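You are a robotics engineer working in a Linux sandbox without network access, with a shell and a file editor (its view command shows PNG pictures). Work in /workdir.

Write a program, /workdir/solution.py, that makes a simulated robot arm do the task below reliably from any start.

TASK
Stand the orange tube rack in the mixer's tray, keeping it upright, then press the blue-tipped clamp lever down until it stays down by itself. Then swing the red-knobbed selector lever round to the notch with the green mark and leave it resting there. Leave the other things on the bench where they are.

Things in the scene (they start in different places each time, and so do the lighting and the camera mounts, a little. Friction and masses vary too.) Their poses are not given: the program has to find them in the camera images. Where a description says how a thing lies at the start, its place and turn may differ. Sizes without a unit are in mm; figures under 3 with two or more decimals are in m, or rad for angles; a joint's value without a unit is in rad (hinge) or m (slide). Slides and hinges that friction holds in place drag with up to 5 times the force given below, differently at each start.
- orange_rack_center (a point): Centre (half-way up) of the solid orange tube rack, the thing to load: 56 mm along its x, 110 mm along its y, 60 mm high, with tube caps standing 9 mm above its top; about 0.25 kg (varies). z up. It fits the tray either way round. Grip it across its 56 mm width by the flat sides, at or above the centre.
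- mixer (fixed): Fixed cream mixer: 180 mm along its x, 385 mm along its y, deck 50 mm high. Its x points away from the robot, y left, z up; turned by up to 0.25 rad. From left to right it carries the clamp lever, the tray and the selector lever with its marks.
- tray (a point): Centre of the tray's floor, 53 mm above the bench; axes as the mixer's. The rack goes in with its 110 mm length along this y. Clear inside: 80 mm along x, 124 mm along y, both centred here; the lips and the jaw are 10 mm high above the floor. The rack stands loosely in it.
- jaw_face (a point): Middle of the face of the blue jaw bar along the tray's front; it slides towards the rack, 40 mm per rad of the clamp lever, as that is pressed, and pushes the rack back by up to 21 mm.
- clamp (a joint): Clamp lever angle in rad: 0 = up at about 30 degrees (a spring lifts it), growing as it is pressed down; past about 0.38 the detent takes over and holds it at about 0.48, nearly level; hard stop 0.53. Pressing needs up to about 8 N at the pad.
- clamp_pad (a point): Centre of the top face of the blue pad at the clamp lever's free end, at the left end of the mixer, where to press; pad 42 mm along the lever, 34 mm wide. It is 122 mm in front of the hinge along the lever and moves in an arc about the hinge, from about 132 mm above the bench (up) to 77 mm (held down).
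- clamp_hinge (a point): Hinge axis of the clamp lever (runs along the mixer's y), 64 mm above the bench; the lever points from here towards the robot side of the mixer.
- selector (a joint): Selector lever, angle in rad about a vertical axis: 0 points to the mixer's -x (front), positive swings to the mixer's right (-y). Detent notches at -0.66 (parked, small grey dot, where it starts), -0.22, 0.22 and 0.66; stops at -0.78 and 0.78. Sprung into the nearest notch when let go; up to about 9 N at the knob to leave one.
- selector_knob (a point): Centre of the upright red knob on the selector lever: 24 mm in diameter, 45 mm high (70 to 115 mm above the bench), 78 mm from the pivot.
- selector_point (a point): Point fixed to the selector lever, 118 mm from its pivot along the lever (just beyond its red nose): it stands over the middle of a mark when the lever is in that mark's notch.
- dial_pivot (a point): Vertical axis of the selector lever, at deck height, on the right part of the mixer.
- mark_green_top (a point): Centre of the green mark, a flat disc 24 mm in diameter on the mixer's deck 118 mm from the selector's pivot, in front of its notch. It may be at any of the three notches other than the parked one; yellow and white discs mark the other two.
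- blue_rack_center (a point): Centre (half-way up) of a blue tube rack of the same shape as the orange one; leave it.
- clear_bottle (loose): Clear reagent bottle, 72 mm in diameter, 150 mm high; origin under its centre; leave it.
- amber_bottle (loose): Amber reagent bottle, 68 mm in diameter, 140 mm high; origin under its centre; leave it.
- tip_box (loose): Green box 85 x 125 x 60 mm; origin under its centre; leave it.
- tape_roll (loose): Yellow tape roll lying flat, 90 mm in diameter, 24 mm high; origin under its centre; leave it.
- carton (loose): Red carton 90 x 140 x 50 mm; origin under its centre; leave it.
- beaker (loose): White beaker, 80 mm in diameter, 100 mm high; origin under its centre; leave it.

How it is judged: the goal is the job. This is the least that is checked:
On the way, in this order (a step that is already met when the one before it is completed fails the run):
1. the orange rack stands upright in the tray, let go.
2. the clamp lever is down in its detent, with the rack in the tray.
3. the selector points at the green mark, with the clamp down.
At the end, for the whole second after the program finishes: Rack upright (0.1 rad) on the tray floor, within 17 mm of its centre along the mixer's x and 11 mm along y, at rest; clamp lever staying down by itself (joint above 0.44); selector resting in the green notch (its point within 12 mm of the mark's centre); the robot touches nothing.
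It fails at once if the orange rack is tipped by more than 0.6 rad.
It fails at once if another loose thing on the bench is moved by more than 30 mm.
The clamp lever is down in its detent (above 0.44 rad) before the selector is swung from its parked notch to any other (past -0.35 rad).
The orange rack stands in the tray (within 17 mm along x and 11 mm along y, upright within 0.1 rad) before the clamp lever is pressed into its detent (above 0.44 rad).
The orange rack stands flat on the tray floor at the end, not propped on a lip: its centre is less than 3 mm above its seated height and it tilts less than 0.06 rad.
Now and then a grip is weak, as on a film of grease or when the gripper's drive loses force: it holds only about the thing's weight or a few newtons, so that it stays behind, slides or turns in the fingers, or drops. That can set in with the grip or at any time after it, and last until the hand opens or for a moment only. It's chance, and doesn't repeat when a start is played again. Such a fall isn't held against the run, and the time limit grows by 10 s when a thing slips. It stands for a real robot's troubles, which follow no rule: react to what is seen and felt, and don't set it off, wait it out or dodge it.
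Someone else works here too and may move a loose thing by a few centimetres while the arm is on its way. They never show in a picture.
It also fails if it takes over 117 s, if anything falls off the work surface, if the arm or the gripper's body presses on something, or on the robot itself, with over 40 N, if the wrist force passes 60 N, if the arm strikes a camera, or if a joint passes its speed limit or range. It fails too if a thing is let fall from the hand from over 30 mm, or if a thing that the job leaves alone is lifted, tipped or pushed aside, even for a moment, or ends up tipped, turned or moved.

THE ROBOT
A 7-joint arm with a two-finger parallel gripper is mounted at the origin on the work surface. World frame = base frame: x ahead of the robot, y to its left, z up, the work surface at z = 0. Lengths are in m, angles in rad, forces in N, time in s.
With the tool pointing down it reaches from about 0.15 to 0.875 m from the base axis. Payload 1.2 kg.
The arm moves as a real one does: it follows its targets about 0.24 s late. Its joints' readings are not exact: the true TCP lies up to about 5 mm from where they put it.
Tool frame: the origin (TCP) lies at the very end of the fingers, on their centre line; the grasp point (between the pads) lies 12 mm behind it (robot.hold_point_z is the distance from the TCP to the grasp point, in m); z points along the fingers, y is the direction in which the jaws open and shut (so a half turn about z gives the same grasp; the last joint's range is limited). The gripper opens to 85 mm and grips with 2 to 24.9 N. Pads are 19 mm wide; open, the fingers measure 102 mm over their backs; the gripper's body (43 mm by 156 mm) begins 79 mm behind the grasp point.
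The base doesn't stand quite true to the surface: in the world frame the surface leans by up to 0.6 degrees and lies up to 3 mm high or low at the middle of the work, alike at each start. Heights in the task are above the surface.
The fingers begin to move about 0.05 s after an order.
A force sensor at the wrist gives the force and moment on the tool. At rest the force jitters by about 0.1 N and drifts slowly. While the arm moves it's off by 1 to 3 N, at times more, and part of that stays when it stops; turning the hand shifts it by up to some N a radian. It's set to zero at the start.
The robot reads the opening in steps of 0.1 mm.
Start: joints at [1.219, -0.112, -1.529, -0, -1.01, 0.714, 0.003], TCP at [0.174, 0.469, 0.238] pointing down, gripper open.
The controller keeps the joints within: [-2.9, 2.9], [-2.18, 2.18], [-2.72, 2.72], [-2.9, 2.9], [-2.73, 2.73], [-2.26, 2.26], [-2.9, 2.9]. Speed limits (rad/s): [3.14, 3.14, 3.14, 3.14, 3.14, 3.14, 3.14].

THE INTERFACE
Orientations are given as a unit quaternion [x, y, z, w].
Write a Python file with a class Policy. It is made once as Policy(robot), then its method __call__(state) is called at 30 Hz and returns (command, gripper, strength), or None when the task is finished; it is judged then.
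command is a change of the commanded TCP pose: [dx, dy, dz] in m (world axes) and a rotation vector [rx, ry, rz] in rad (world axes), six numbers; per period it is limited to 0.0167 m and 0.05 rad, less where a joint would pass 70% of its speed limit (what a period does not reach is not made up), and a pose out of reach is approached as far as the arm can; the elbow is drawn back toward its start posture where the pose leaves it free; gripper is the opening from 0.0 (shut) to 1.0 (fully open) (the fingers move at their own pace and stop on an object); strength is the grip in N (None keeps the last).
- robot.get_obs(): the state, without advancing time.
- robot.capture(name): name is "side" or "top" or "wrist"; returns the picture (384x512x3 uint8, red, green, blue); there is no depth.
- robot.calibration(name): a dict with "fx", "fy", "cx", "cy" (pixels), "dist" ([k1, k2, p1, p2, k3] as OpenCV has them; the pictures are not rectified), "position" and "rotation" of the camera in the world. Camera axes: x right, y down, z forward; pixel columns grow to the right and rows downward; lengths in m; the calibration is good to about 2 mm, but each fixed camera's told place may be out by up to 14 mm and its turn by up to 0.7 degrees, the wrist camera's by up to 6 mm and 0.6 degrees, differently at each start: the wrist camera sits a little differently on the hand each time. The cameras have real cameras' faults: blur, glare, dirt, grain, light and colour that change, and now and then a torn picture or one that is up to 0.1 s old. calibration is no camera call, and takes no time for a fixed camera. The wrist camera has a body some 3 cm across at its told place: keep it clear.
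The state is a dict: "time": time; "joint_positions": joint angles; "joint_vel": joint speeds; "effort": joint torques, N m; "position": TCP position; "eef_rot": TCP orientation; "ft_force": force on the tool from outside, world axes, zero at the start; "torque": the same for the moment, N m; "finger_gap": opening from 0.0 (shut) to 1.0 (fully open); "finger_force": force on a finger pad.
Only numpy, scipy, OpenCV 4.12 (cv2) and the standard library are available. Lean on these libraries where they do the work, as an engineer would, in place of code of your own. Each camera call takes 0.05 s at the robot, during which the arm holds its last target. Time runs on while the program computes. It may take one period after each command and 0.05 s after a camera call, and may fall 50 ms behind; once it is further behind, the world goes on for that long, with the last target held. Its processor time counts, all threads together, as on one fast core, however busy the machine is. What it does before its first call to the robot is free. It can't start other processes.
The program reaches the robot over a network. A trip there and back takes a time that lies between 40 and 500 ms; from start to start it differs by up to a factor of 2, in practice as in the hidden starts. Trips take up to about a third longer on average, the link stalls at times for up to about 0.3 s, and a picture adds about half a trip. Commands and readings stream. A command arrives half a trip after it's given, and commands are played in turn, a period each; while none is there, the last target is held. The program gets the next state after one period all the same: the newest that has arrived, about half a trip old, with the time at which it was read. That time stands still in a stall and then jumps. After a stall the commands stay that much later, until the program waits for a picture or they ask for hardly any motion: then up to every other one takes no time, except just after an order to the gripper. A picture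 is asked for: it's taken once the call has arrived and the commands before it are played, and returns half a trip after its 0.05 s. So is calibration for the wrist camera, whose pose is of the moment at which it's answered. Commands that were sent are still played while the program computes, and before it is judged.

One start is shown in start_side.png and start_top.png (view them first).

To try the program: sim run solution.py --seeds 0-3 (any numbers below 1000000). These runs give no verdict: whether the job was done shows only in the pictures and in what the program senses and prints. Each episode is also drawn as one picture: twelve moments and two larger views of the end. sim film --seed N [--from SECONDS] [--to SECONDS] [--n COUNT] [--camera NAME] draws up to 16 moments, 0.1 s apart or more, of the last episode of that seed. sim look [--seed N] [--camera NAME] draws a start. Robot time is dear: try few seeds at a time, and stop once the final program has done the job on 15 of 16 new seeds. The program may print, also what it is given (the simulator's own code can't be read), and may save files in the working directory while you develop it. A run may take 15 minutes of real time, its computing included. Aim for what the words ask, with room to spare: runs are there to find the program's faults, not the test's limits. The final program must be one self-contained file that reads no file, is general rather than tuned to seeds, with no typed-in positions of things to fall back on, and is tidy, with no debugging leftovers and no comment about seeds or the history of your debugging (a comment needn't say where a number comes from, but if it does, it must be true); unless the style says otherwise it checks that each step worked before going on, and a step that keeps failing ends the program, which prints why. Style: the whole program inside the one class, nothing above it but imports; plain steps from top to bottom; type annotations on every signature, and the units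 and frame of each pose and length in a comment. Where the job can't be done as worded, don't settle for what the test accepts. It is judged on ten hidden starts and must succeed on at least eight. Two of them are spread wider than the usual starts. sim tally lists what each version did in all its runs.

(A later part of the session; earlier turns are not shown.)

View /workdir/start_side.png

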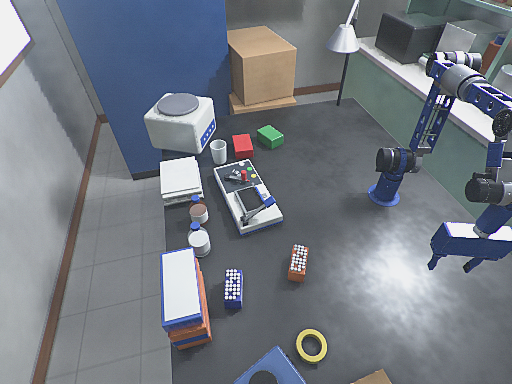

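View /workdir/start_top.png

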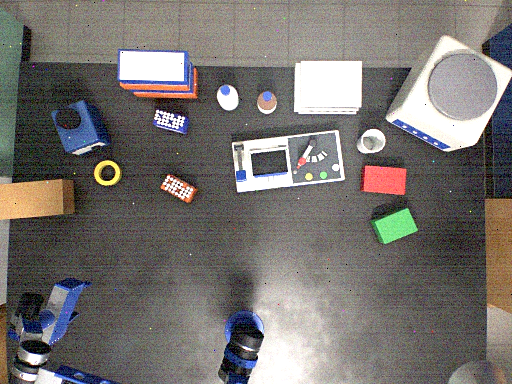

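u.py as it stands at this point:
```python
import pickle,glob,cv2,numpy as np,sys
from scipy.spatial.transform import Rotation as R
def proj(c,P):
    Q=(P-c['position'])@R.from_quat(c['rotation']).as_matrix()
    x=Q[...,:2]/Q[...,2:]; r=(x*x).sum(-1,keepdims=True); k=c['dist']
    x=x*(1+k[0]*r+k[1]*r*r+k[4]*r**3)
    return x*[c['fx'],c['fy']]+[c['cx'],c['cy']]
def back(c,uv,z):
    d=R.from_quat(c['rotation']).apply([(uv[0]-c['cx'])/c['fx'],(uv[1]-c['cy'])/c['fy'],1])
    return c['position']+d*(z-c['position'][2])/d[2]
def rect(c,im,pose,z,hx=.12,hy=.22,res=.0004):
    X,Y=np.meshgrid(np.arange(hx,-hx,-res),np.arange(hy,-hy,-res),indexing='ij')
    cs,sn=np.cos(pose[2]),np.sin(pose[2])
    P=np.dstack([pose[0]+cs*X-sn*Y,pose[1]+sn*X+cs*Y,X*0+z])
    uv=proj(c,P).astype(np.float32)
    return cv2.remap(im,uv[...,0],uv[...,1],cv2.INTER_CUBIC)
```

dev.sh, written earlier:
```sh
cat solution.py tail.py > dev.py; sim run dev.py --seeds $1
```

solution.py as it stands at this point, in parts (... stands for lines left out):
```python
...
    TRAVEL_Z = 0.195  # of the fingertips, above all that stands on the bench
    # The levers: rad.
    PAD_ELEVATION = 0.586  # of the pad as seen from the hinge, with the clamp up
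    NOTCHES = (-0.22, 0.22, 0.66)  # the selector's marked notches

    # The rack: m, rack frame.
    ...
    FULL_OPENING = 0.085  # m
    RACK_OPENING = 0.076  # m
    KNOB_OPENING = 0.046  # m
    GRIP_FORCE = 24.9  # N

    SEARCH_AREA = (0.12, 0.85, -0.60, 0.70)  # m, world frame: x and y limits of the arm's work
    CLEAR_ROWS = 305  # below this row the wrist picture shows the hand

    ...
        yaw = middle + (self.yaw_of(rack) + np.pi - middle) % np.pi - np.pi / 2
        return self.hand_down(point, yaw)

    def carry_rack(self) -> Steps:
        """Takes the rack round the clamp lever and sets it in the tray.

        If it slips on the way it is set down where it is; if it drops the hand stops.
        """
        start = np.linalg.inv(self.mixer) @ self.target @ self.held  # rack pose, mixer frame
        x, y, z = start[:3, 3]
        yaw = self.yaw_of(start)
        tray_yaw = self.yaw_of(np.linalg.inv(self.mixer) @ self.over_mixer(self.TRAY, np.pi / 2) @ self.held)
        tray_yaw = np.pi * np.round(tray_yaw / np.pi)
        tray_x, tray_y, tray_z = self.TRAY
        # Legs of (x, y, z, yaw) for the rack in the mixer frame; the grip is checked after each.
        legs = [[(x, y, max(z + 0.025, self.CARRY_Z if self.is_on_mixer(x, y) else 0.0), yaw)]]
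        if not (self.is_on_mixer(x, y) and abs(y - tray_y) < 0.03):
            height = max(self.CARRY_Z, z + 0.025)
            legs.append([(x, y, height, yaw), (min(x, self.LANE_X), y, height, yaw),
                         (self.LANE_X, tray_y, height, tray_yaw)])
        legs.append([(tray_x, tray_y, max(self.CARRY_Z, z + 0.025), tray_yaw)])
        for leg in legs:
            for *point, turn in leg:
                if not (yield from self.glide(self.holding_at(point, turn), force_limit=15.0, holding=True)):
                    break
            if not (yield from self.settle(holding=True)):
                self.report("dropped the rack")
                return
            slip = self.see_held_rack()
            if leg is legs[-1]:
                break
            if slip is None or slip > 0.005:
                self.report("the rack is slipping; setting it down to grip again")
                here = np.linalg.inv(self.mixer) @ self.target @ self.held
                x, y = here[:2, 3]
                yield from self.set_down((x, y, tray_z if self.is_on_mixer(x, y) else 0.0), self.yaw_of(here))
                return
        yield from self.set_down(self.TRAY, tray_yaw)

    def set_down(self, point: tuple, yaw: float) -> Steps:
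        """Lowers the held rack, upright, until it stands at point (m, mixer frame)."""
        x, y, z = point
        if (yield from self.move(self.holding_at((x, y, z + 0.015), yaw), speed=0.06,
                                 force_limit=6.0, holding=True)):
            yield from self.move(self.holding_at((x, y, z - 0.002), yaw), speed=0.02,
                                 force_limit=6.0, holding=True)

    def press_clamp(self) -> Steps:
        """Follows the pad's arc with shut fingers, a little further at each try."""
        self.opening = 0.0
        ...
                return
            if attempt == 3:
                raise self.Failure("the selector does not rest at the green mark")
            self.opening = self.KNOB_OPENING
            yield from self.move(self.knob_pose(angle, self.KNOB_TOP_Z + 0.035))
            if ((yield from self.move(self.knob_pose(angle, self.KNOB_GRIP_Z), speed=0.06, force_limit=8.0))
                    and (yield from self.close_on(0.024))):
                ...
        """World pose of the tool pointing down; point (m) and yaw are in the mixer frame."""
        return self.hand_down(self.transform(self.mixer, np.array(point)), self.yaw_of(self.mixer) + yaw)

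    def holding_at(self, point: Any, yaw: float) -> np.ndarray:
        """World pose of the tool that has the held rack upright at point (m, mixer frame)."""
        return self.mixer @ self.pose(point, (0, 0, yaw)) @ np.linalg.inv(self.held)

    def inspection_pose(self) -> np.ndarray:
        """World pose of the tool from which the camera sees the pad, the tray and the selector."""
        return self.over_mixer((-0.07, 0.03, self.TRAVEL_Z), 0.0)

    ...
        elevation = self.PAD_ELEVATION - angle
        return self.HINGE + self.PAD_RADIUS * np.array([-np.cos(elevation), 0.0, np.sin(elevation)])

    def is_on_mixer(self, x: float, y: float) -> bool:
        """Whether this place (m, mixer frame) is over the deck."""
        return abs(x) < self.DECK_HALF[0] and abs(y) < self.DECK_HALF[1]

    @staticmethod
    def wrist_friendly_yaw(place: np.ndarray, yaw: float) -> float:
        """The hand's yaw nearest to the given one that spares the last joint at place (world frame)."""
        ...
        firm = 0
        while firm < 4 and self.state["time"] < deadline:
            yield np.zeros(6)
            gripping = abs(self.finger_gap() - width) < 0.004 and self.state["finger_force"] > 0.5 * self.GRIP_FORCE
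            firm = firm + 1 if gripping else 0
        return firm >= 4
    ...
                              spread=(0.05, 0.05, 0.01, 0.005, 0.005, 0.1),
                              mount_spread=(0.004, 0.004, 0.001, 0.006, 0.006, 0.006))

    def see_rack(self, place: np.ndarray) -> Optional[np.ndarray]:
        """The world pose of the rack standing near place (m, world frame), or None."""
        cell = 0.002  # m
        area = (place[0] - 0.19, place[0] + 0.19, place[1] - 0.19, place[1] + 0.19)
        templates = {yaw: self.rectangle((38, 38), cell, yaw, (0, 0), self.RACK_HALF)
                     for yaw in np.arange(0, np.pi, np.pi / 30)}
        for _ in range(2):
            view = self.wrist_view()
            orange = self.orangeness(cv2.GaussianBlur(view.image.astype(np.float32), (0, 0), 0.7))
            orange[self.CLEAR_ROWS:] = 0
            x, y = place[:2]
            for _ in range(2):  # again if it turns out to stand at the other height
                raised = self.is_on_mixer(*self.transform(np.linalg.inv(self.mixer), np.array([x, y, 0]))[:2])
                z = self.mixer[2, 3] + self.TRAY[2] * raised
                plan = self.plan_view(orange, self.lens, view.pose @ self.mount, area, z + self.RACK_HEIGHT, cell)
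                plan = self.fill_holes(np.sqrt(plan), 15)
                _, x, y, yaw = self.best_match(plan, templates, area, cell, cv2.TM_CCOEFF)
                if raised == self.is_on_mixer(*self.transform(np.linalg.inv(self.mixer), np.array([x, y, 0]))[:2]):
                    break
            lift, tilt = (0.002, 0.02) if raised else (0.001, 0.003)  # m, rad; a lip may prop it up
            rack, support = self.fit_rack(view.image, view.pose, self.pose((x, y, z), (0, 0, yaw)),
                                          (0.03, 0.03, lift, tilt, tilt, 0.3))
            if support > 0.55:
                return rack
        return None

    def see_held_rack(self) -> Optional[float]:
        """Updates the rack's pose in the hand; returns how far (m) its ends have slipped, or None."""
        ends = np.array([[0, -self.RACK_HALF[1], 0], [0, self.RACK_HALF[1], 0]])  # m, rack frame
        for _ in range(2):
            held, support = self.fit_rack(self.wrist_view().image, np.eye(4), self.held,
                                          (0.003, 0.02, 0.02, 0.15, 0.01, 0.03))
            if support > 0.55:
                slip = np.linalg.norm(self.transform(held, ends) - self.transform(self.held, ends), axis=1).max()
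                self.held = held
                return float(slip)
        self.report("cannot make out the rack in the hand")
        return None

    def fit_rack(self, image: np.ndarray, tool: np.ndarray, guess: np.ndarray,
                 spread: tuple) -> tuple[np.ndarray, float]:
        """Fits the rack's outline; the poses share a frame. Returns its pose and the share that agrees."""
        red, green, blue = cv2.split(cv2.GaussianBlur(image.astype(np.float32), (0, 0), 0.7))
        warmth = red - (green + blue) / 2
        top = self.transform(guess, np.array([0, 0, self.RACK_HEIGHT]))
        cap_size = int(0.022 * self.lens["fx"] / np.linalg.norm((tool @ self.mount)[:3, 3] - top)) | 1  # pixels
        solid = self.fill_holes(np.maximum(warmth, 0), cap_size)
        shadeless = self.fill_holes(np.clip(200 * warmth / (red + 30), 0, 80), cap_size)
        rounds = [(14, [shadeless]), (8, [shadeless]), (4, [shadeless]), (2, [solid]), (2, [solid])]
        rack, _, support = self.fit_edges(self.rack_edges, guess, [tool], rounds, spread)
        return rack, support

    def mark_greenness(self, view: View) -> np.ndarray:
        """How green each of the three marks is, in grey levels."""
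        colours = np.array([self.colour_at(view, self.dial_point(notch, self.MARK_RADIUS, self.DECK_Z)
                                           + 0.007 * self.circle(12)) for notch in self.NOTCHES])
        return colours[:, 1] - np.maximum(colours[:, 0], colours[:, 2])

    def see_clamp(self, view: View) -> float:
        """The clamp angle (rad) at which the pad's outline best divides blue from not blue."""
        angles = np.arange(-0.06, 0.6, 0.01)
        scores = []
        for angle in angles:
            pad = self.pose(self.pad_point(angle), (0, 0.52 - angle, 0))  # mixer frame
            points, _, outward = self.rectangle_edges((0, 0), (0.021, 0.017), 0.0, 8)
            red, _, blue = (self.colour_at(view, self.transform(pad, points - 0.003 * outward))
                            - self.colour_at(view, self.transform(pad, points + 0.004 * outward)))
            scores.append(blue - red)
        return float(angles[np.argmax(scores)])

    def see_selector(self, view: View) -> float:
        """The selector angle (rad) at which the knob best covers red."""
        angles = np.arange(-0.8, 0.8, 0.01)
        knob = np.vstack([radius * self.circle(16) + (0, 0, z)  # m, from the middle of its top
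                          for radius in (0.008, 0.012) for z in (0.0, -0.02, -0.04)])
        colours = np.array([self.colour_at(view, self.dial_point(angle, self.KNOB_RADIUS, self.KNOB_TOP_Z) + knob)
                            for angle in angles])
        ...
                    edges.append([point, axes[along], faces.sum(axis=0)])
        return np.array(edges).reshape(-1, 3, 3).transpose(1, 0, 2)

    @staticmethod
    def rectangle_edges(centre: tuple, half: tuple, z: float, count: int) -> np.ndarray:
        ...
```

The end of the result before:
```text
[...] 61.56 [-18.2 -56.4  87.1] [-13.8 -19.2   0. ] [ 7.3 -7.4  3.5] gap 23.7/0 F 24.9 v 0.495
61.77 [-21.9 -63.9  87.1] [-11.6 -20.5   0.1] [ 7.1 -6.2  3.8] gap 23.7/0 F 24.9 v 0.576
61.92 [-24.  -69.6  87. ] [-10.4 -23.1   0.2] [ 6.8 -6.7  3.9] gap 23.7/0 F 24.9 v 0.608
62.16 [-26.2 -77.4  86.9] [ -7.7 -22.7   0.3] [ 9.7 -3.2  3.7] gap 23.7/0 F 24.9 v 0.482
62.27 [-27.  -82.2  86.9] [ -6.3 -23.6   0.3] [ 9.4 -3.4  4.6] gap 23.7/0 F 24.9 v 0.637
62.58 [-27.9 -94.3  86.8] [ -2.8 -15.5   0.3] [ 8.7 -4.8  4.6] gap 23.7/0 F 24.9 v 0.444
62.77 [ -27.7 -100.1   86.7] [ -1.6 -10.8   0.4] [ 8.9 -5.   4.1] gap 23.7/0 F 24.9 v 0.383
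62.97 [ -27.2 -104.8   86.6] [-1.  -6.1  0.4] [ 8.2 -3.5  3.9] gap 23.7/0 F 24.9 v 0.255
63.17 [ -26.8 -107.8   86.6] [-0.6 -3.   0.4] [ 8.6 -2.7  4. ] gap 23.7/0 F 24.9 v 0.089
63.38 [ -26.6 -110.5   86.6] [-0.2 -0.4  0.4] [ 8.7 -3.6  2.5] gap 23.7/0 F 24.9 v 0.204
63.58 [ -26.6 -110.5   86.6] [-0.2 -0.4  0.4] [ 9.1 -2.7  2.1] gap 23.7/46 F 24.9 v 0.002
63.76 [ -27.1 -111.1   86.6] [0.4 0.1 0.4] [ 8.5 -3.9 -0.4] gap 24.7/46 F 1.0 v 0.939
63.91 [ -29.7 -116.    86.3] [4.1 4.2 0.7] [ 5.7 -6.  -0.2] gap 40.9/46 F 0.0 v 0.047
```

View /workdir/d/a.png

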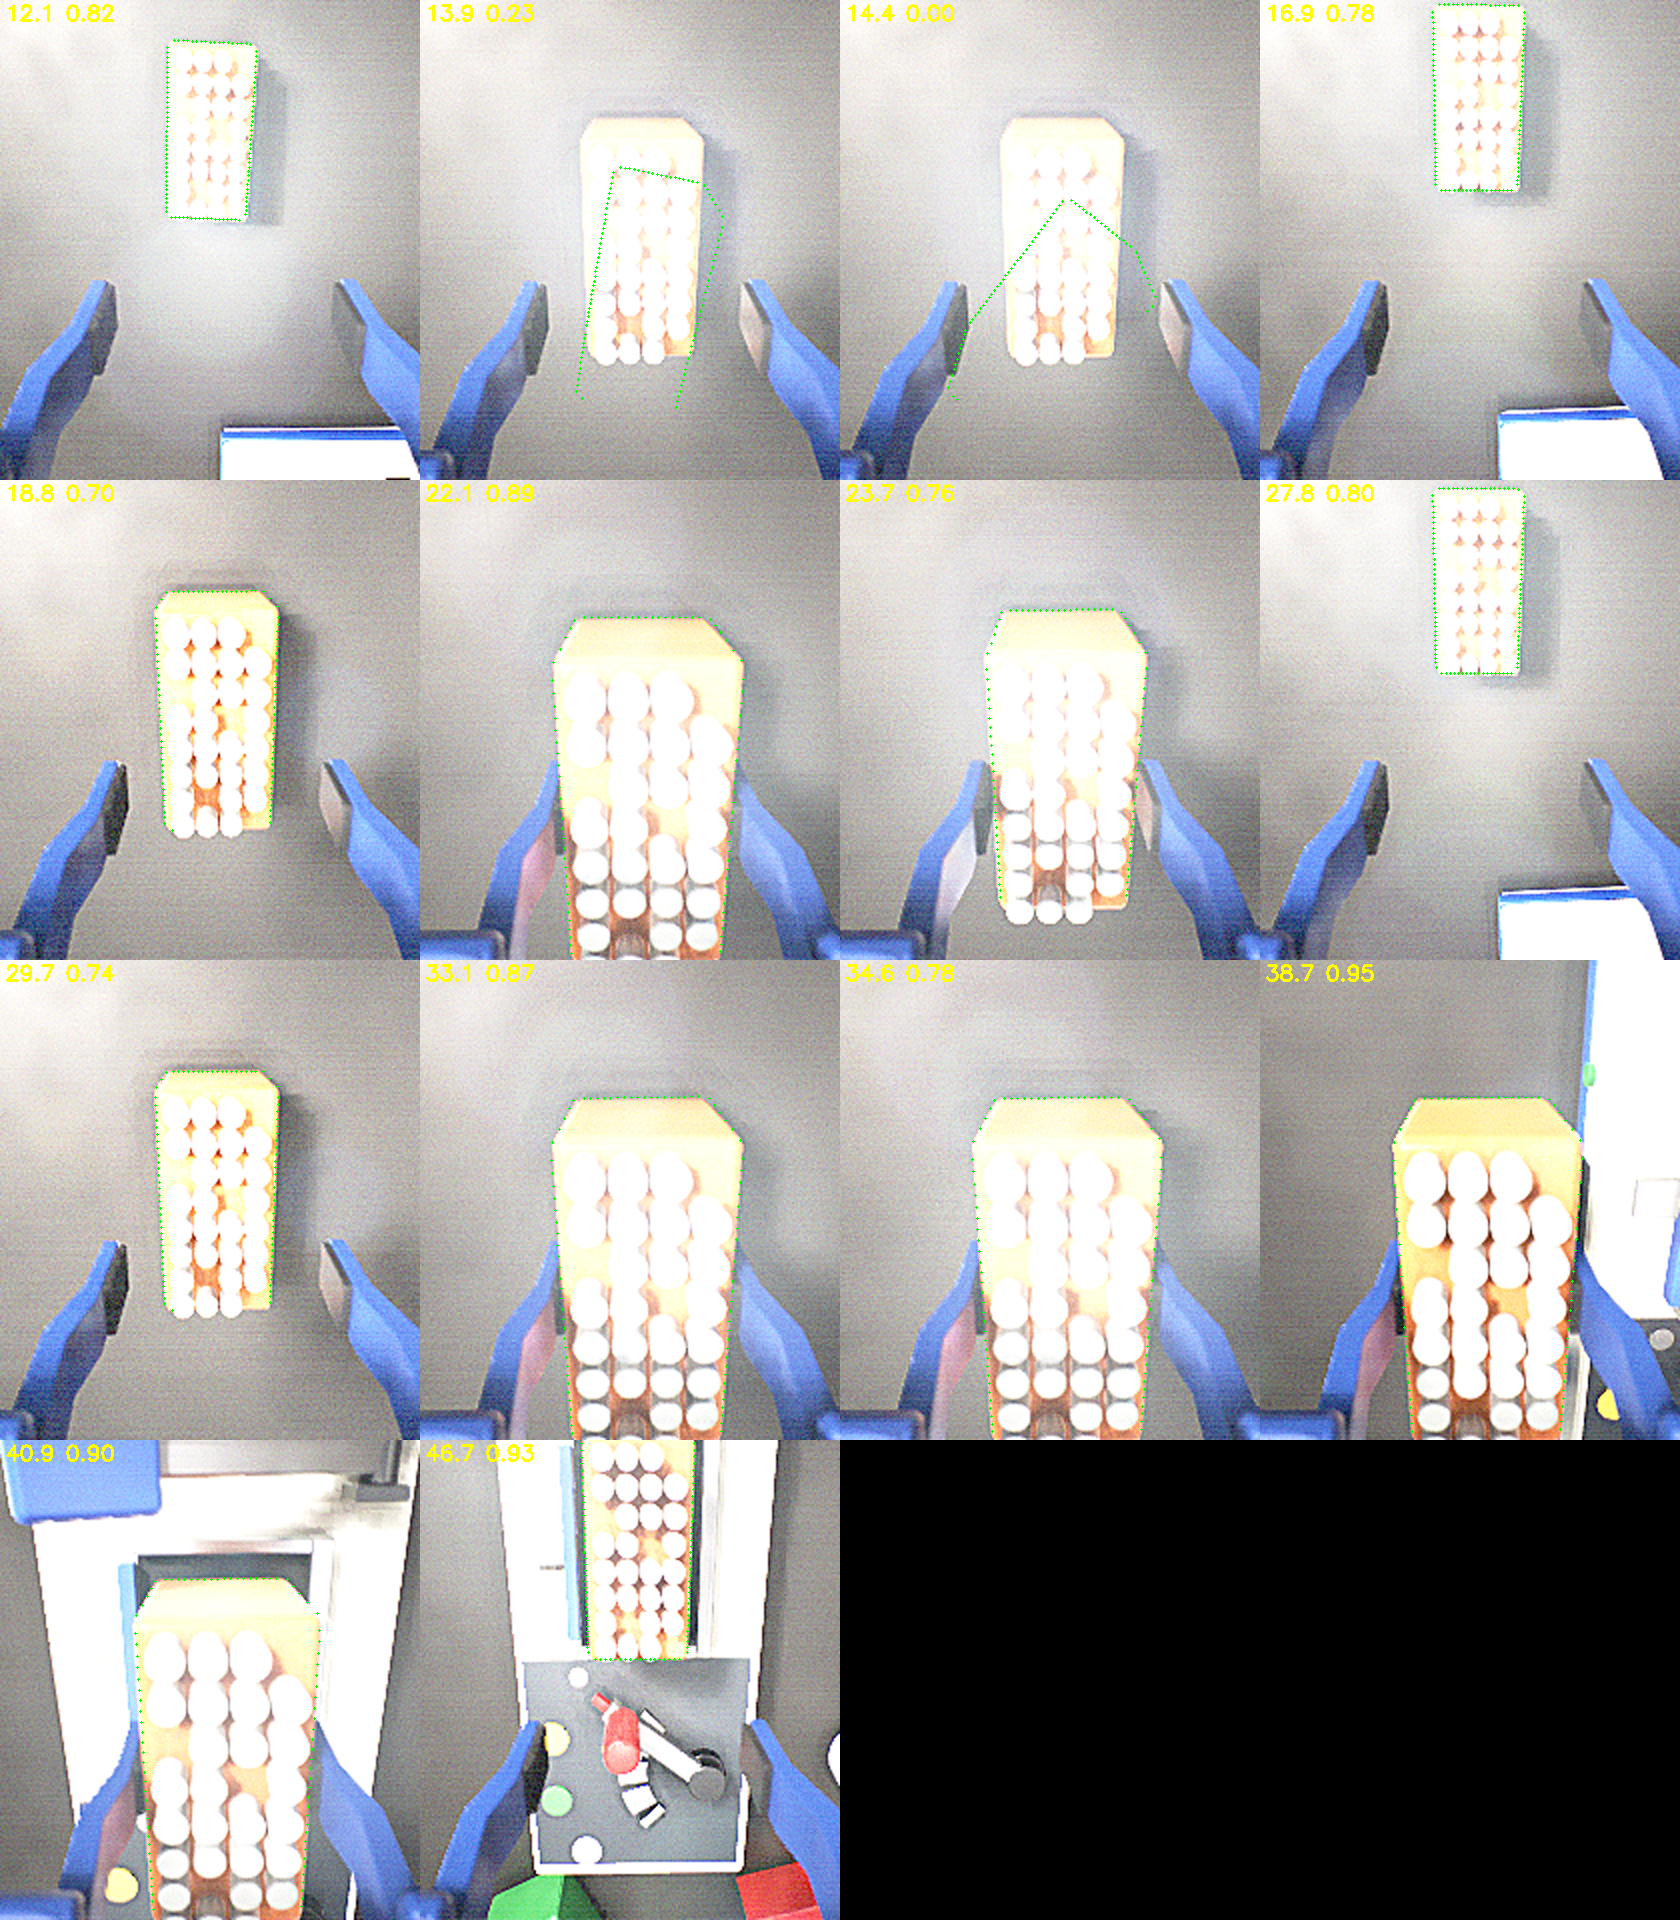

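```bash
cd /workdir; python3 - <<'E'
s=open('solution.py').read()
def cut(a,b,new):
    global s
    i=s.index(a); j=s.index(b,i); s=s[:i]+new+s[j:]
cut("    def see_rack(","    def mark_greenness",'''    def see_rack(self, place: np.ndarray) -> Optional[np.ndarray]:
        """The world pose of the rack standing near place (m, world frame), or None."""
        for _ in range(2):
            view = self.wrist_view()
            image = cv2.GaussianBlur(view.image.astype(np.float32), (0, 0), 0.7)
            orange = self.orangeness(image)
            # Where red clips, orange turns to yellow and then to white.
            bleached = np.maximum(orange, (image[..., 0] > 245) * (image[..., 0] - image[..., 2] + 10))
            fits = []
            for picture in (orange, bleached):
                guess = self.spot_rack(picture, view.pose, place)
                lift, tilt = (0.002, 0.02) if self.is_on_mixer(guess) else (0.001, 0.003)  # m, rad
                fits.append(self.fit_rack(view.image, view.pose, guess, (0.03, 0.03, lift, tilt, tilt, 0.3)))
                if fits[-1][1] > 0.8:
                    break
            rack, support = fits[0] if fits[0][1] >= fits[-1][1] else fits[-1]
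            if support > 0.6:
                return rack
        return None

    def spot_rack(self, picture: np.ndarray, tool: np.ndarray, place: np.ndarray) -> np.ndarray:
        """Rough world pose of the brightest rack-shaped patch near place (m) in a wrist picture."""
        cell = 0.002  # m
        area = (place[0] - 0.19, place[0] + 0.19, place[1] - 0.19, place[1] + 0.19)
        templates = {yaw: self.rectangle((38, 38), cell, yaw, (0, 0), self.RACK_HALF)
                     for yaw in np.arange(0, np.pi, np.pi / 30)}
        rack = self.pose(place)
        for _ in range(2):  # again if it turns out to stand on the other level
            raised = self.is_on_mixer(rack)
            z = self.mixer[2, 3] + self.TRAY[2] * raised
            plan = self.plan_view(picture[:self.CLEAR_ROWS], self.lens, tool @ self.mount, area,
                                  z + self.RACK_HEIGHT, cell)
            _, x, y, yaw = self.best_match(self.fill_holes(np.sqrt(plan), 15), templates, area, cell, cv2.TM_CCOEFF)
            rack = self.pose((x, y, z), (0, 0, yaw))
            if self.is_on_mixer(rack) == raised:
                break
        return rack

    def see_held_rack(self) -> Optional[float]:
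        """Updates the rack's pose in the hand; returns how far (m) its ends have slipped, or None."""
        ends = np.array([[0, -self.RACK_HALF[1], 0], [0, self.RACK_HALF[1], 0]])  # m, rack frame
        for _ in range(2):
            image = self.wrist_view().image
            level, support = self.fit_rack(image, np.eye(4), self.held, (0.003, 0.02, 0.02, 0.002, 0.002, 0.01))
            turned, turned_support = self.fit_rack(image, np.eye(4), self.held, (0.003, 0.02, 0.02, 0.15, 0.002, 0.01))
            # A small turn between the pads hardly changes the outline, so only a clear one is believed.
            clear_turn = np.linalg.norm(self.difference(level, turned)[1]) > 0.1 and turned_support > support + 0.1
            held, support = (turned, turned_support) if clear_turn else (level, support)
            if support > 0.55:
                slip = np.linalg.norm(self.transform(held, ends) - self.transform(self.held, ends), axis=1).max()
                self.held = held
                return float(slip)
        self.report("cannot make out the rack in the hand")
        return None

    def fit_rack(self, image: np.ndarray, tool: np.ndarray, guess: np.ndarray,
                 spread: tuple) -> tuple[np.ndarray, float]:
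        """Fits the rack's outline; the poses share a frame. Returns its pose and the share that agrees."""
        red, green, blue = cv2.split(cv2.GaussianBlur(image.astype(np.float32), (0, 0), 0.7))
        warmth = np.maximum(red - (green + blue) / 2, 0)
        top = self.transform(guess, np.array([0, 0, self.RACK_HEIGHT]))
        cap_size = int(0.022 * self.lens["fx"] / np.linalg.norm((tool @ self.mount)[:3, 3] - top)) | 1  # pixels
        solid = self.fill_holes(warmth, cap_size)
        shadeless = self.fill_holes(np.minimum(200 * warmth / (red + 30), 80), cap_size)
        rounds = [(14, [shadeless]), (8, [shadeless]), (4, [shadeless]), (2, [solid]), (2, [solid])]
        rack, _, support = self.fit_edges(self.rack_edges, guess, [tool], rounds, spread)
        if support < 0.7:  # it may be bleached by glare, and then stands out by its brightness
            bright = solid + red / 2
            rounds = [(reach, [bright]) for reach in (12, 8, 4, 2)]
            bleached, _, bleached_support = self.fit_edges(self.rack_edges, guess, [tool], rounds, spread)
            if bleached_support > max(support, 0.7):
                return bleached, bleached_support
        return rack, support

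''')
cut("    def carry_rack(","    def press_clamp",'''    def carry_rack(self) -> Steps:
        """Takes the rack round the front of the clamp lever and sets it in the tray.

        If the grip turns out weak the rack is set down on the way; if it drops the hand stops.
        """
        start = self.target @ self.held  # rack pose, world frame
        x, y, z = self.in_mixer_frame(start)
        yaw = self.yaw_of(-self.target) - self.yaw_of(self.mixer)
        tray_x, tray_y, tray_z = self.TRAY
        height = max(self.CARRY_Z, z + 0.02)
        # Each stage is a list of (x, y, z of the rack, yaw of the hand) in the mixer frame, and the
        # level on which the rack can be set down at its end.
        stages = [([(x, y, z + 0.02, yaw)], z)]
        if not (self.is_on_mixer(start) and abs(y - tray_y) < 0.03):
            stages.append(([(x, y, height, yaw), (min(x, self.LANE_X), y, height, yaw),
                            (self.LANE_X, tray_y, height, np.pi / 2)], 0.0))
        stages.append(([(x, y, height, yaw)] * (len(stages) == 1) + [(tray_x, tray_y, height, np.pi / 2)], tray_z))
        for way, level in stages:
            for *point, yaw in way:
                if not (yield from self.glide(self.holding_at(point, yaw), 0.25, 15.0, holding=True)):
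                    break
            if not (yield from self.settle(holding=True)):
                self.report("dropped the rack")
                return
            slip = self.see_held_rack()
            if self.state["finger_force"] < self.FIRM_FORCE or slip is None or slip > 0.006:
                self.report("the grip is weak; setting the rack down")
                break
        x, y, _ = way[-1][:3]
        yield from self.set_down((x, y, level), yaw)

    def set_down(self, point: tuple, yaw: float) -> Steps:
        """Lowers the held rack until it stands at point (m); point and the hand's yaw in the mixer frame."""
        x, y, z = point
        near = min(z + 0.015, self.in_mixer_frame(self.target @ self.held)[2])
        if (yield from self.move(self.holding_at((x, y, near), yaw), 0.1, 6.0, holding=True)):
            yield from self.move(self.holding_at((x, y, z - 0.002), yaw), 0.025, 6.0, holding=True)

''')
cut("    def holding_at(","    def inspection_pose",'''    def holding_at(self, point: Any, yaw: float) -> np.ndarray:
        """World pose of the tool pointing down with the held rack at point (m); point and yaw in the mixer frame."""
        tool = self.over_mixer(point, yaw)
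        return tool @ self.pose(-self.held[:3, 3])

''')
cut("    def is_on_mixer(","    @staticmethod",'''    def in_mixer_frame(self, pose: np.ndarray) -> np.ndarray:
        """The position (m, mixer frame) of a world pose."""
        return (np.linalg.inv(self.mixer) @ pose)[:3, 3]

    def is_on_mixer(self, pose: np.ndarray) -> bool:
        """Whether this world pose is over the deck."""
        return bool(np.all(np.abs(self.in_mixer_frame(pose)[:2]) < self.DECK_HALF))

''')
s=s.replace('''    GRIP_FORCE = 24.9  # N
''','''    GRIP_FORCE = 24.9  # N
    FIRM_FORCE = 16.0  # N; with less on the pads the grip counts as weak
''').replace("> 0.5 * self.GRIP_FORCE","> self.FIRM_FORCE")
s=s.replace('''            self.opening = self.KNOB_OPENING
''','''            notch = min((self.PARKED, *self.NOTCHES), key=lambda notch: abs(notch - angle))
            self.opening = self.KNOB_OPENING
''') if False else s
s=s.replace('''            self.opening = self.KNOB_OPENING
''','''            for notch in (self.PARKED, *self.NOTCHES):
                if abs(angle - notch) < 0.07:
                    angle = notch
            self.opening = self.KNOB_OPENING
''').replace('''    NOTCHES = (''','''    PARKED = -0.66  # the selector's first notch
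    NOTCHES = (''')
open('solution.py','w').write(s)
E
cat > re.py.txt <<'E'
E
cat > rep.py <<'E'
from u import *
from solution import Policy
import time
np.set_printoptions(suppress=True,linewidth=200,precision=1)
def v6(M): return np.r_[M[:3,3],R.from_matrix(M[:3,:3]).as_rotvec()]*1e3
for k in sys.argv[1:]:
    D=pickle.load(open(sorted(glob.glob('d/run_*'))[int(k)],'rb')); p=Policy(None);p.lens=D['lens'];p.mount=D['mount'];p.mixer=D['mixer'];p.state={'time':0}
    last=None
    for t,im,tool,g,sp,r in D['fits']:
        if t==last: continue
        last=t
        p.wrist_view=lambda:p.View(im,p.lens,tool); t0=time.time()
        if np.allclose(tool,np.eye(4)):
            p.held=g; s=p.see_held_rack(); print('%.1f held'%t,s and round(s*1e3,1),v6(p.held)[:3],'%.2fs'%(time.time()-t0))
        else:
            r=p.see_rack(g[:3,3]); print('%.1f rack'%t,r if r is None else v6(r),'%.2fs'%(time.time()-t0))
E
rm re.py.txt; python3 rep.py -1; sh dev.sh 1-4
```

```text
12.1 rack [ 534.   256.5    4.6   -0.4   -0.7 2854.4] 0.07s
13.9 rack [ 534.1  254.9    5.    -0.1   -2.  2855.6] 0.17s
14.4 rack [ 533.9  255.     5.1    0.1   -1.8 2855. ] 0.13s
16.9 rack [ 534.3  255.3    4.9   -0.2   -0.5 2848.7] 0.11s
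18.8 rack [ 534.1  255.4    5.3   -0.6   -1.9 2851.7] 0.13s
22.1 held 0.2 [ 0.4 -0.  32.2] 0.13s
23.7 held 27.1 [ 0.8 -0.6 58.7] 0.12s
27.8 rack [ 535.7  253.9    4.6   -0.3   -0.9 2844.1] 0.11s
29.7 rack [ 535.4  253.6    5.    -0.8   -1.8 2846.5] 0.12s
33.1 held 0.6 [ 0.4  0.  32.1] 0.12s
34.6 held 1.1 [-0.2 -0.2 33. ] 0.12s
38.7 held 0.3 [-0.2 -0.1 32.6] 0.12s
40.9 held 3.0 [ 0.8 -0.3 35.5] 0.13s
46.7 rack [ 533.3 -160.4   58.7   -8.1    0.2 2892.3] 0.07s
seed 1: ran (50.49 s, 0.77 s of it while the program computed)
  peaks (forces smoothed over 0.04 s; joint_speed as a share of its limit): {'wrist_N': 6.29, 'joint_speed': 0.45}
  printed:
      7.4 s  mixer measured (94% of its edges), green at -0.22 rad
     10.7 s     rack [547.2, 444.0, 4.9, 0.3, -0.2, 2975.1] sup 1.00
     12.7 s     rack [547.2, 443.2, 4.9, -0.2, -1.5, 2974.7] sup 1.00
     16.0 s     held guess [-0.8, 1.0, -1.4, -1.0, -0.0, 2.9] fit [0.9, -0.8, 34.2] sup 0.94
     16.0 s     held guess [-0.8, 0.5, -1.2, -16.3, -0.0, 2.0] fit [0.5, -0.8, 33.9] sup 0.93
     17.6 s     held guess [0.0, -0.4, 0.1, -0.9, 0.1, 0.1] fit [0.6, -0.8, 34.1] sup 0.95
     17.6 s     held guess [0.1, -0.8, 0.5, -14.6, 0.1, -1.9] fit [0.1, -0.7, 33.7] sup 0.99
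     22.6 s     held guess [-0.0, -0.6, -0.1, -1.3, 0.2, 0.5] fit [-0.0, -0.8, 34.2] sup 0.92
     22.6 s     held guess [-0.0, -0.9, -0.2, -27.0, 0.1, -1.0] fit [-0.3, -0.8, 34.4] sup 0.95
     24.9 s     held guess [-0.1, 0.3, -1.2, -0.6, 0.0, -3.2] fit [0.3, -0.9, 35.4] sup 0.91
     24.9 s     held guess [-0.1, 0.4, -2.1, -21.7, -0.1, -3.5] fit [0.4, -0.9, 36.3] sup 0.96
     30.2 s     rack [579.9, 93.1, 56.3, -7.2, 8.3, 225.2] sup 0.98
     30.2 s  rack [-1.8 -0.3 -1.7] mm off the tray's middle, tilt 0.009 rad
     38.9 s  clamp at 0.51 rad
     39.5 s  selector at -0.62 rad
     49.1 s  selector at -0.19 rad
     49.1 s  done
seed 2: ran (53.58 s, 0.85 s of it while the program computed)
  peaks (forces smoothed over 0.04 s; joint_speed as a share of its limit): {'wrist_N': 7.82, 'joint_speed': 0.45}; upsets: ['orange_rack was moved 19 mm at 10.8 s']
  printed:
      7.9 s  mixer measured (95% of its edges), green at 0.22 rad
     11.6 s     rack [553.2, 265.6, 2.3, 0.6, -0.5, 1152.2] sup 1.00
     14.4 s     rack [553.8, 265.6, 2.3, 1.2, 1.0, 1150.3] sup 0.91
     17.8 s     held guess [0.2, -0.5, -0.2, 0.8, -0.1, -0.5] fit [1.0, -0.2, 33.1] sup 0.66
     17.8 s     held guess [0.1, -0.0, -0.0, 22.6, -0.3, -0.9] fit [0.5, -0.1, 33.0] sup 0.65
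     19.4 s     held guess [0.0, 0.1, 0.1, 0.6, -0.2, 0.6] fit [1.0, -0.2, 33.1] sup 0.82
     19.4 s     held guess [0.0, 0.5, 0.4, 15.9, -0.2, 1.2] fit [0.5, -0.2, 32.8] sup 0.83
     24.8 s     held guess [-0.2, 0.3, -1.2, 1.1, -0.0, -2.6] fit [0.7, 0.0, 34.3] sup 1.00
     24.8 s     held guess [-0.3, 0.9, -0.2, 16.1, 0.2, -2.1] fit [0.0, 0.1, 33.3] sup 1.00
     27.0 s     held guess [0.1, -0.1, -0.6, 0.5, 0.1, 1.9] fit [0.8, -0.1, 34.9] sup 1.00
     27.0 s     held guess [0.1, -0.0, -0.6, 5.8, 0.1, 2.8] fit [0.7, -0.1, 34.9] sup 0.99
     32.6 s     rack [450.7, -161.7, 54.3, -26.9, -1.8, 2931.5] sup 1.00
     32.6 s  rack [ 0.6  0.8 -0.8] mm off the tray's middle, tilt 0.024 rad
     41.4 s  clamp at 0.51 rad
     41.8 s  selector at -0.64 rad
     52.2 s  selector at 0.23 rad
     52.2 s  done
seed 3: ran (54.17 s, 0.72 s of it while the program computed)
  peaks (forces smoothed over 0.04 s; joint_speed as a share of its limit): {'wrist_N': 6.1, 'joint_speed': 0.45}; upsets: ['orange_rack was moved 25 mm at 2.6 s']
  printed:
      8.7 s  mixer measured (97% of its edges), green at 0.66 rad
     11.9 s     rack [418.4, 252.4, 6.7, -0.1, -0.1, 2062.9] sup 1.00
     14.7 s     rack [417.2, 252.4, 6.6, -1.2, -1.2, 2061.0] sup 0.99
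     18.2 s     held guess [-0.5, 1.0, -0.9, -1.7, -0.0, 2.1] fit [0.4, -0.5, 34.2] sup 1.00
     18.2 s     held guess [-0.5, 0.2, 0.5, -19.8, -0.1, 3.4] fit [-0.4, -0.5, 32.8] sup 0.99
     19.7 s     held guess [0.0, -0.1, 0.1, -1.5, -0.2, 0.7] fit [0.3, -0.5, 34.1] sup 1.00
     19.7 s     held guess [0.0, -0.8, 1.3, -16.6, -0.2, 0.4] fit [-0.4, -0.5, 32.9] sup 0.99
     23.7 s     held guess [-0.0, -0.9, 0.8, -1.4, 0.0, -3.0] fit [-0.6, -0.5, 33.2] sup 0.92
     23.7 s     held guess [-0.0, -1.1, 0.4, -36.3, -0.1, -1.7] fit [-0.8, -0.5, 33.7] sup 0.99
     26.1 s     held guess [-0.2, 1.0, -1.7, -1.6, -0.1, -0.8] fit [0.4, -0.7, 34.9] sup 1.00
     26.1 s     held guess [-0.1, 0.5, -1.4, -22.9, -0.3, 0.7] fit [-0.1, -0.6, 34.7] sup 1.00
     31.5 s     rack [564.9, -77.1, 59.9, 26.7, 2.9, 32.4] sup 0.97
     31.5 s  rack [-1.6  0.5  0.2] mm off the tray's middle, tilt 0.031 rad
     40.7 s  clamp at 0.48 rad
     41.2 s  selector at -0.63 rad
     52.7 s  selector at 0.67 rad
     52.7 s  done
seed 4: ran (51.63 s, 0.85 s of it while the program computed)
  peaks (forces smoothed over 0.04 s; joint_speed as a share of its limit): {'wrist_N': 6.26, 'joint_speed': 0.47}
  printed:
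      7.9 s  mixer measured (95% of its edges), green at -0.22 rad
     10.9 s     rack [565.0, 321.8, 0.3, 0.2, 0.2, 407.3] sup 0.99
     13.0 s     rack [565.2, 322.1, 0.1, 1.1, 0.1, 406.6] sup 1.00
     16.5 s     held guess [0.6, -0.1, -1.1, 1.5, 0.0, 1.4] fit [0.4, -0.6, 33.1] sup 0.96
     16.5 s     held guess [0.6, 0.3, -0.6, 24.7, -0.0, 2.5] fit [-0.0, -0.6, 32.6] sup 0.96
     18.1 s     held guess [0.0, -0.2, -0.4, 1.5, 0.0, 1.5] fit [0.6, -0.7, 33.4] sup 0.95
     18.1 s     held guess [0.0, 0.6, 0.7, 25.3, -0.1, 2.6] fit [-0.2, -0.7, 32.4] sup 0.95
     22.4 s     held guess [-0.2, -0.4, -1.0, 1.3, 0.1, -2.9] fit [1.0, -0.5, 34.5] sup 0.95
     22.4 s     held guess [-0.0, 0.2, -0.4, 21.0, 0.0, -4.9] fit [0.4, -0.6, 33.8] sup 0.96
     24.8 s     held guess [0.2, -0.2, -1.3, 0.4, 0.1, -2.0] fit [1.2, -0.7, 35.7] sup 0.97
     24.8 s     held guess [0.2, -0.0, -1.0, 7.5, 0.1, -1.0] fit [1.0, -0.7, 35.5] sup 0.99
     30.6 s     rack [529.3, 20.9, 51.6, 1.5, 2.3, 2936.4] sup 0.90
     30.6 s  rack [-1.4 -0.6 -1.5] mm off the tray's middle, tilt 0.004 rad
     39.8 s  clamp at 0.53 rad
     40.2 s  selector at -0.63 rad
     50.1 s  selector at -0.20 rad
     50.1 s  done
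seed 1 drawn, picture: /workdir/pics/film_11_1.png
seed 2 drawn, picture: /workdir/pics/film_11_2.png
seed 3 drawn, picture: /workdir/pics/film_11_3.png
seed 4 drawn, picture: /workdir/pics/film_11_4.png
4 run
```

View /workdir/pics/film_11_3.png

```bash
cd /workdir; sed -i "s/if np.allclose(tool,np.eye(4)): s.report.*/if r[1]>.7: pass\n        elif np.allclose(tool,np.eye(4)): s.report('   held %s sup %.2f'%(_v6(np.linalg.inv(g)@r[0]),r[1]))/" tail.py; sh dev.sh 5-12 | grep -v "printed\|drawn"
```

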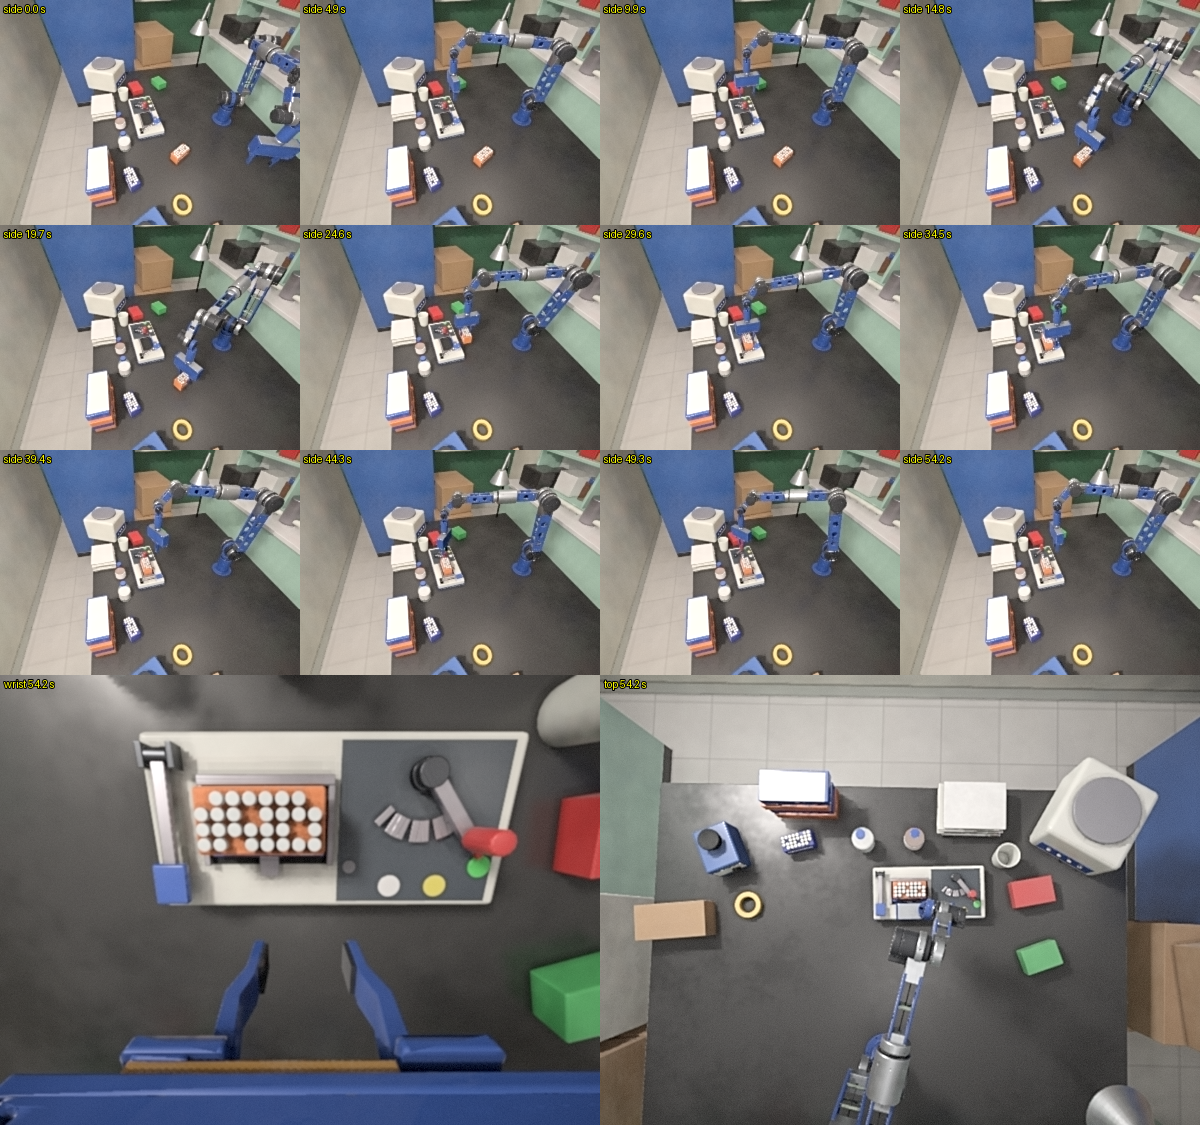

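```text
seed 5: ran (57.22 s, 0.74 s of it while the program computed)
  peaks (forces smoothed over 0.04 s; joint_speed as a share of its limit): {'wrist_N': 6.37, 'joint_speed': 0.46}
      8.9 s  mixer measured (96% of its edges), green at 0.22 rad
     34.2 s  rack [-1.1  0.9 -0.6] mm off the tray's middle, tilt 0.011 rad
     43.6 s  clamp at 0.49 rad
     44.2 s  selector at -0.64 rad
     55.7 s  selector at 0.24 rad
     55.7 s  done
seed 6: ran (50.11 s, 0.82 s of it while the program computed)
  peaks (forces smoothed over 0.04 s; joint_speed as a share of its limit): {'wrist_N': 6.17, 'joint_speed': 0.44}
      7.8 s  mixer measured (95% of its edges), green at 0.22 rad
     29.1 s  rack [-1.2  1.6 -3.5] mm off the tray's middle, tilt 0.022 rad
     37.9 s  clamp at 0.49 rad
     38.3 s  selector at -0.63 rad
     48.6 s  selector at 0.23 rad
     48.6 s  done
seed 7: ran (56.58 s, 0.72 s of it while the program computed)
  peaks (forces smoothed over 0.04 s; joint_speed as a share of its limit): {'wrist_N': 6.05, 'joint_speed': 0.49}
      8.5 s  mixer measured (96% of its edges), green at 0.66 rad
     33.3 s  rack [ 0.1 -0.7 -0.1] mm off the tray's middle, tilt 0.029 rad
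     42.5 s  clamp at 0.52 rad
     43.1 s  selector at -0.64 rad
     55.1 s  selector at 0.67 rad
     55.1 s  done
seed 8: ran (54.52 s, 0.87 s of it while the program computed)
  peaks (forces smoothed over 0.04 s; joint_speed as a share of its limit): {'wrist_N': 7.64, 'joint_speed': 0.43}; upsets: ['orange_rack was moved 16 mm at 12.4 s']
      8.3 s  mixer measured (96% of its edges), green at 0.22 rad
     33.0 s  rack [ 1.   0.3 -2.5] mm off the tray's middle, tilt 0.020 rad
     41.9 s  clamp at 0.52 rad
     42.3 s  selector at -0.65 rad
     53.0 s  selector at 0.23 rad
     53.0 s  done
seed 9: ran (74.63 s, 1.63 s of it while the program computed)
  peaks (forces smoothed over 0.04 s; joint_speed as a share of its limit): {'wrist_N': 7.9, 'joint_speed': 0.44}; upsets: ['orange_rack was moved 22 mm at 12.8 s']
      8.1 s  mixer measured (95% of its edges), green at -0.22 rad
     20.4 s  the grip is weak; setting the rack down
     31.3 s  the grip is weak; setting the rack down
     54.4 s  rack [-2.   1.2 -0.8] mm off the tray's middle, tilt 0.015 rad
     63.3 s  clamp at 0.47 rad
     63.7 s  selector at -0.63 rad
     73.2 s  selector at -0.21 rad
     73.2 s  done
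seed 10: ran (54.74 s, 0.82 s of it while the program computed)
  peaks (forces smoothed over 0.04 s; joint_speed as a share of its limit): {'wrist_N': 6.37, 'joint_speed': 0.48}
      8.4 s  mixer measured (96% of its edges), green at 0.22 rad
     32.9 s  rack [-2.3 -0.6 -1.6] mm off the tray's middle, tilt 0.012 rad
     41.9 s  clamp at 0.50 rad
     42.3 s  selector at -0.62 rad
     53.3 s  selector at 0.23 rad
     53.3 s  done
seed 11: ran (58.39 s, 0.81 s of it while the program computed)
  peaks (forces smoothed over 0.04 s; joint_speed as a share of its limit): {'wrist_N': 6.71, 'joint_speed': 0.48}
      9.4 s  mixer measured (95% of its edges), green at 0.66 rad
     34.3 s  rack [-0.2  1.6 -2.4] mm off the tray's middle, tilt 0.018 rad
     43.7 s  clamp at 0.54 rad
     44.3 s  selector at -0.63 rad
     56.9 s  selector at 0.66 rad
     56.9 s  done
seed 12: ran (55.22 s, 0.73 s of it while the program computed)
  peaks (forces smoothed over 0.04 s; joint_speed as a share of its limit): {'wrist_N': 6.36, 'joint_speed': 0.45}
      8.8 s  mixer measured (96% of its edges), green at -0.22 rad
     33.7 s  rack [1.3 0.8 0.8] mm off the tray's middle, tilt 0.016 rad
     42.9 s  clamp at 0.51 rad
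     43.5 s  selector at -0.62 rad
     53.8 s  selector at -0.18 rad
     53.8 s  done
8 run
```

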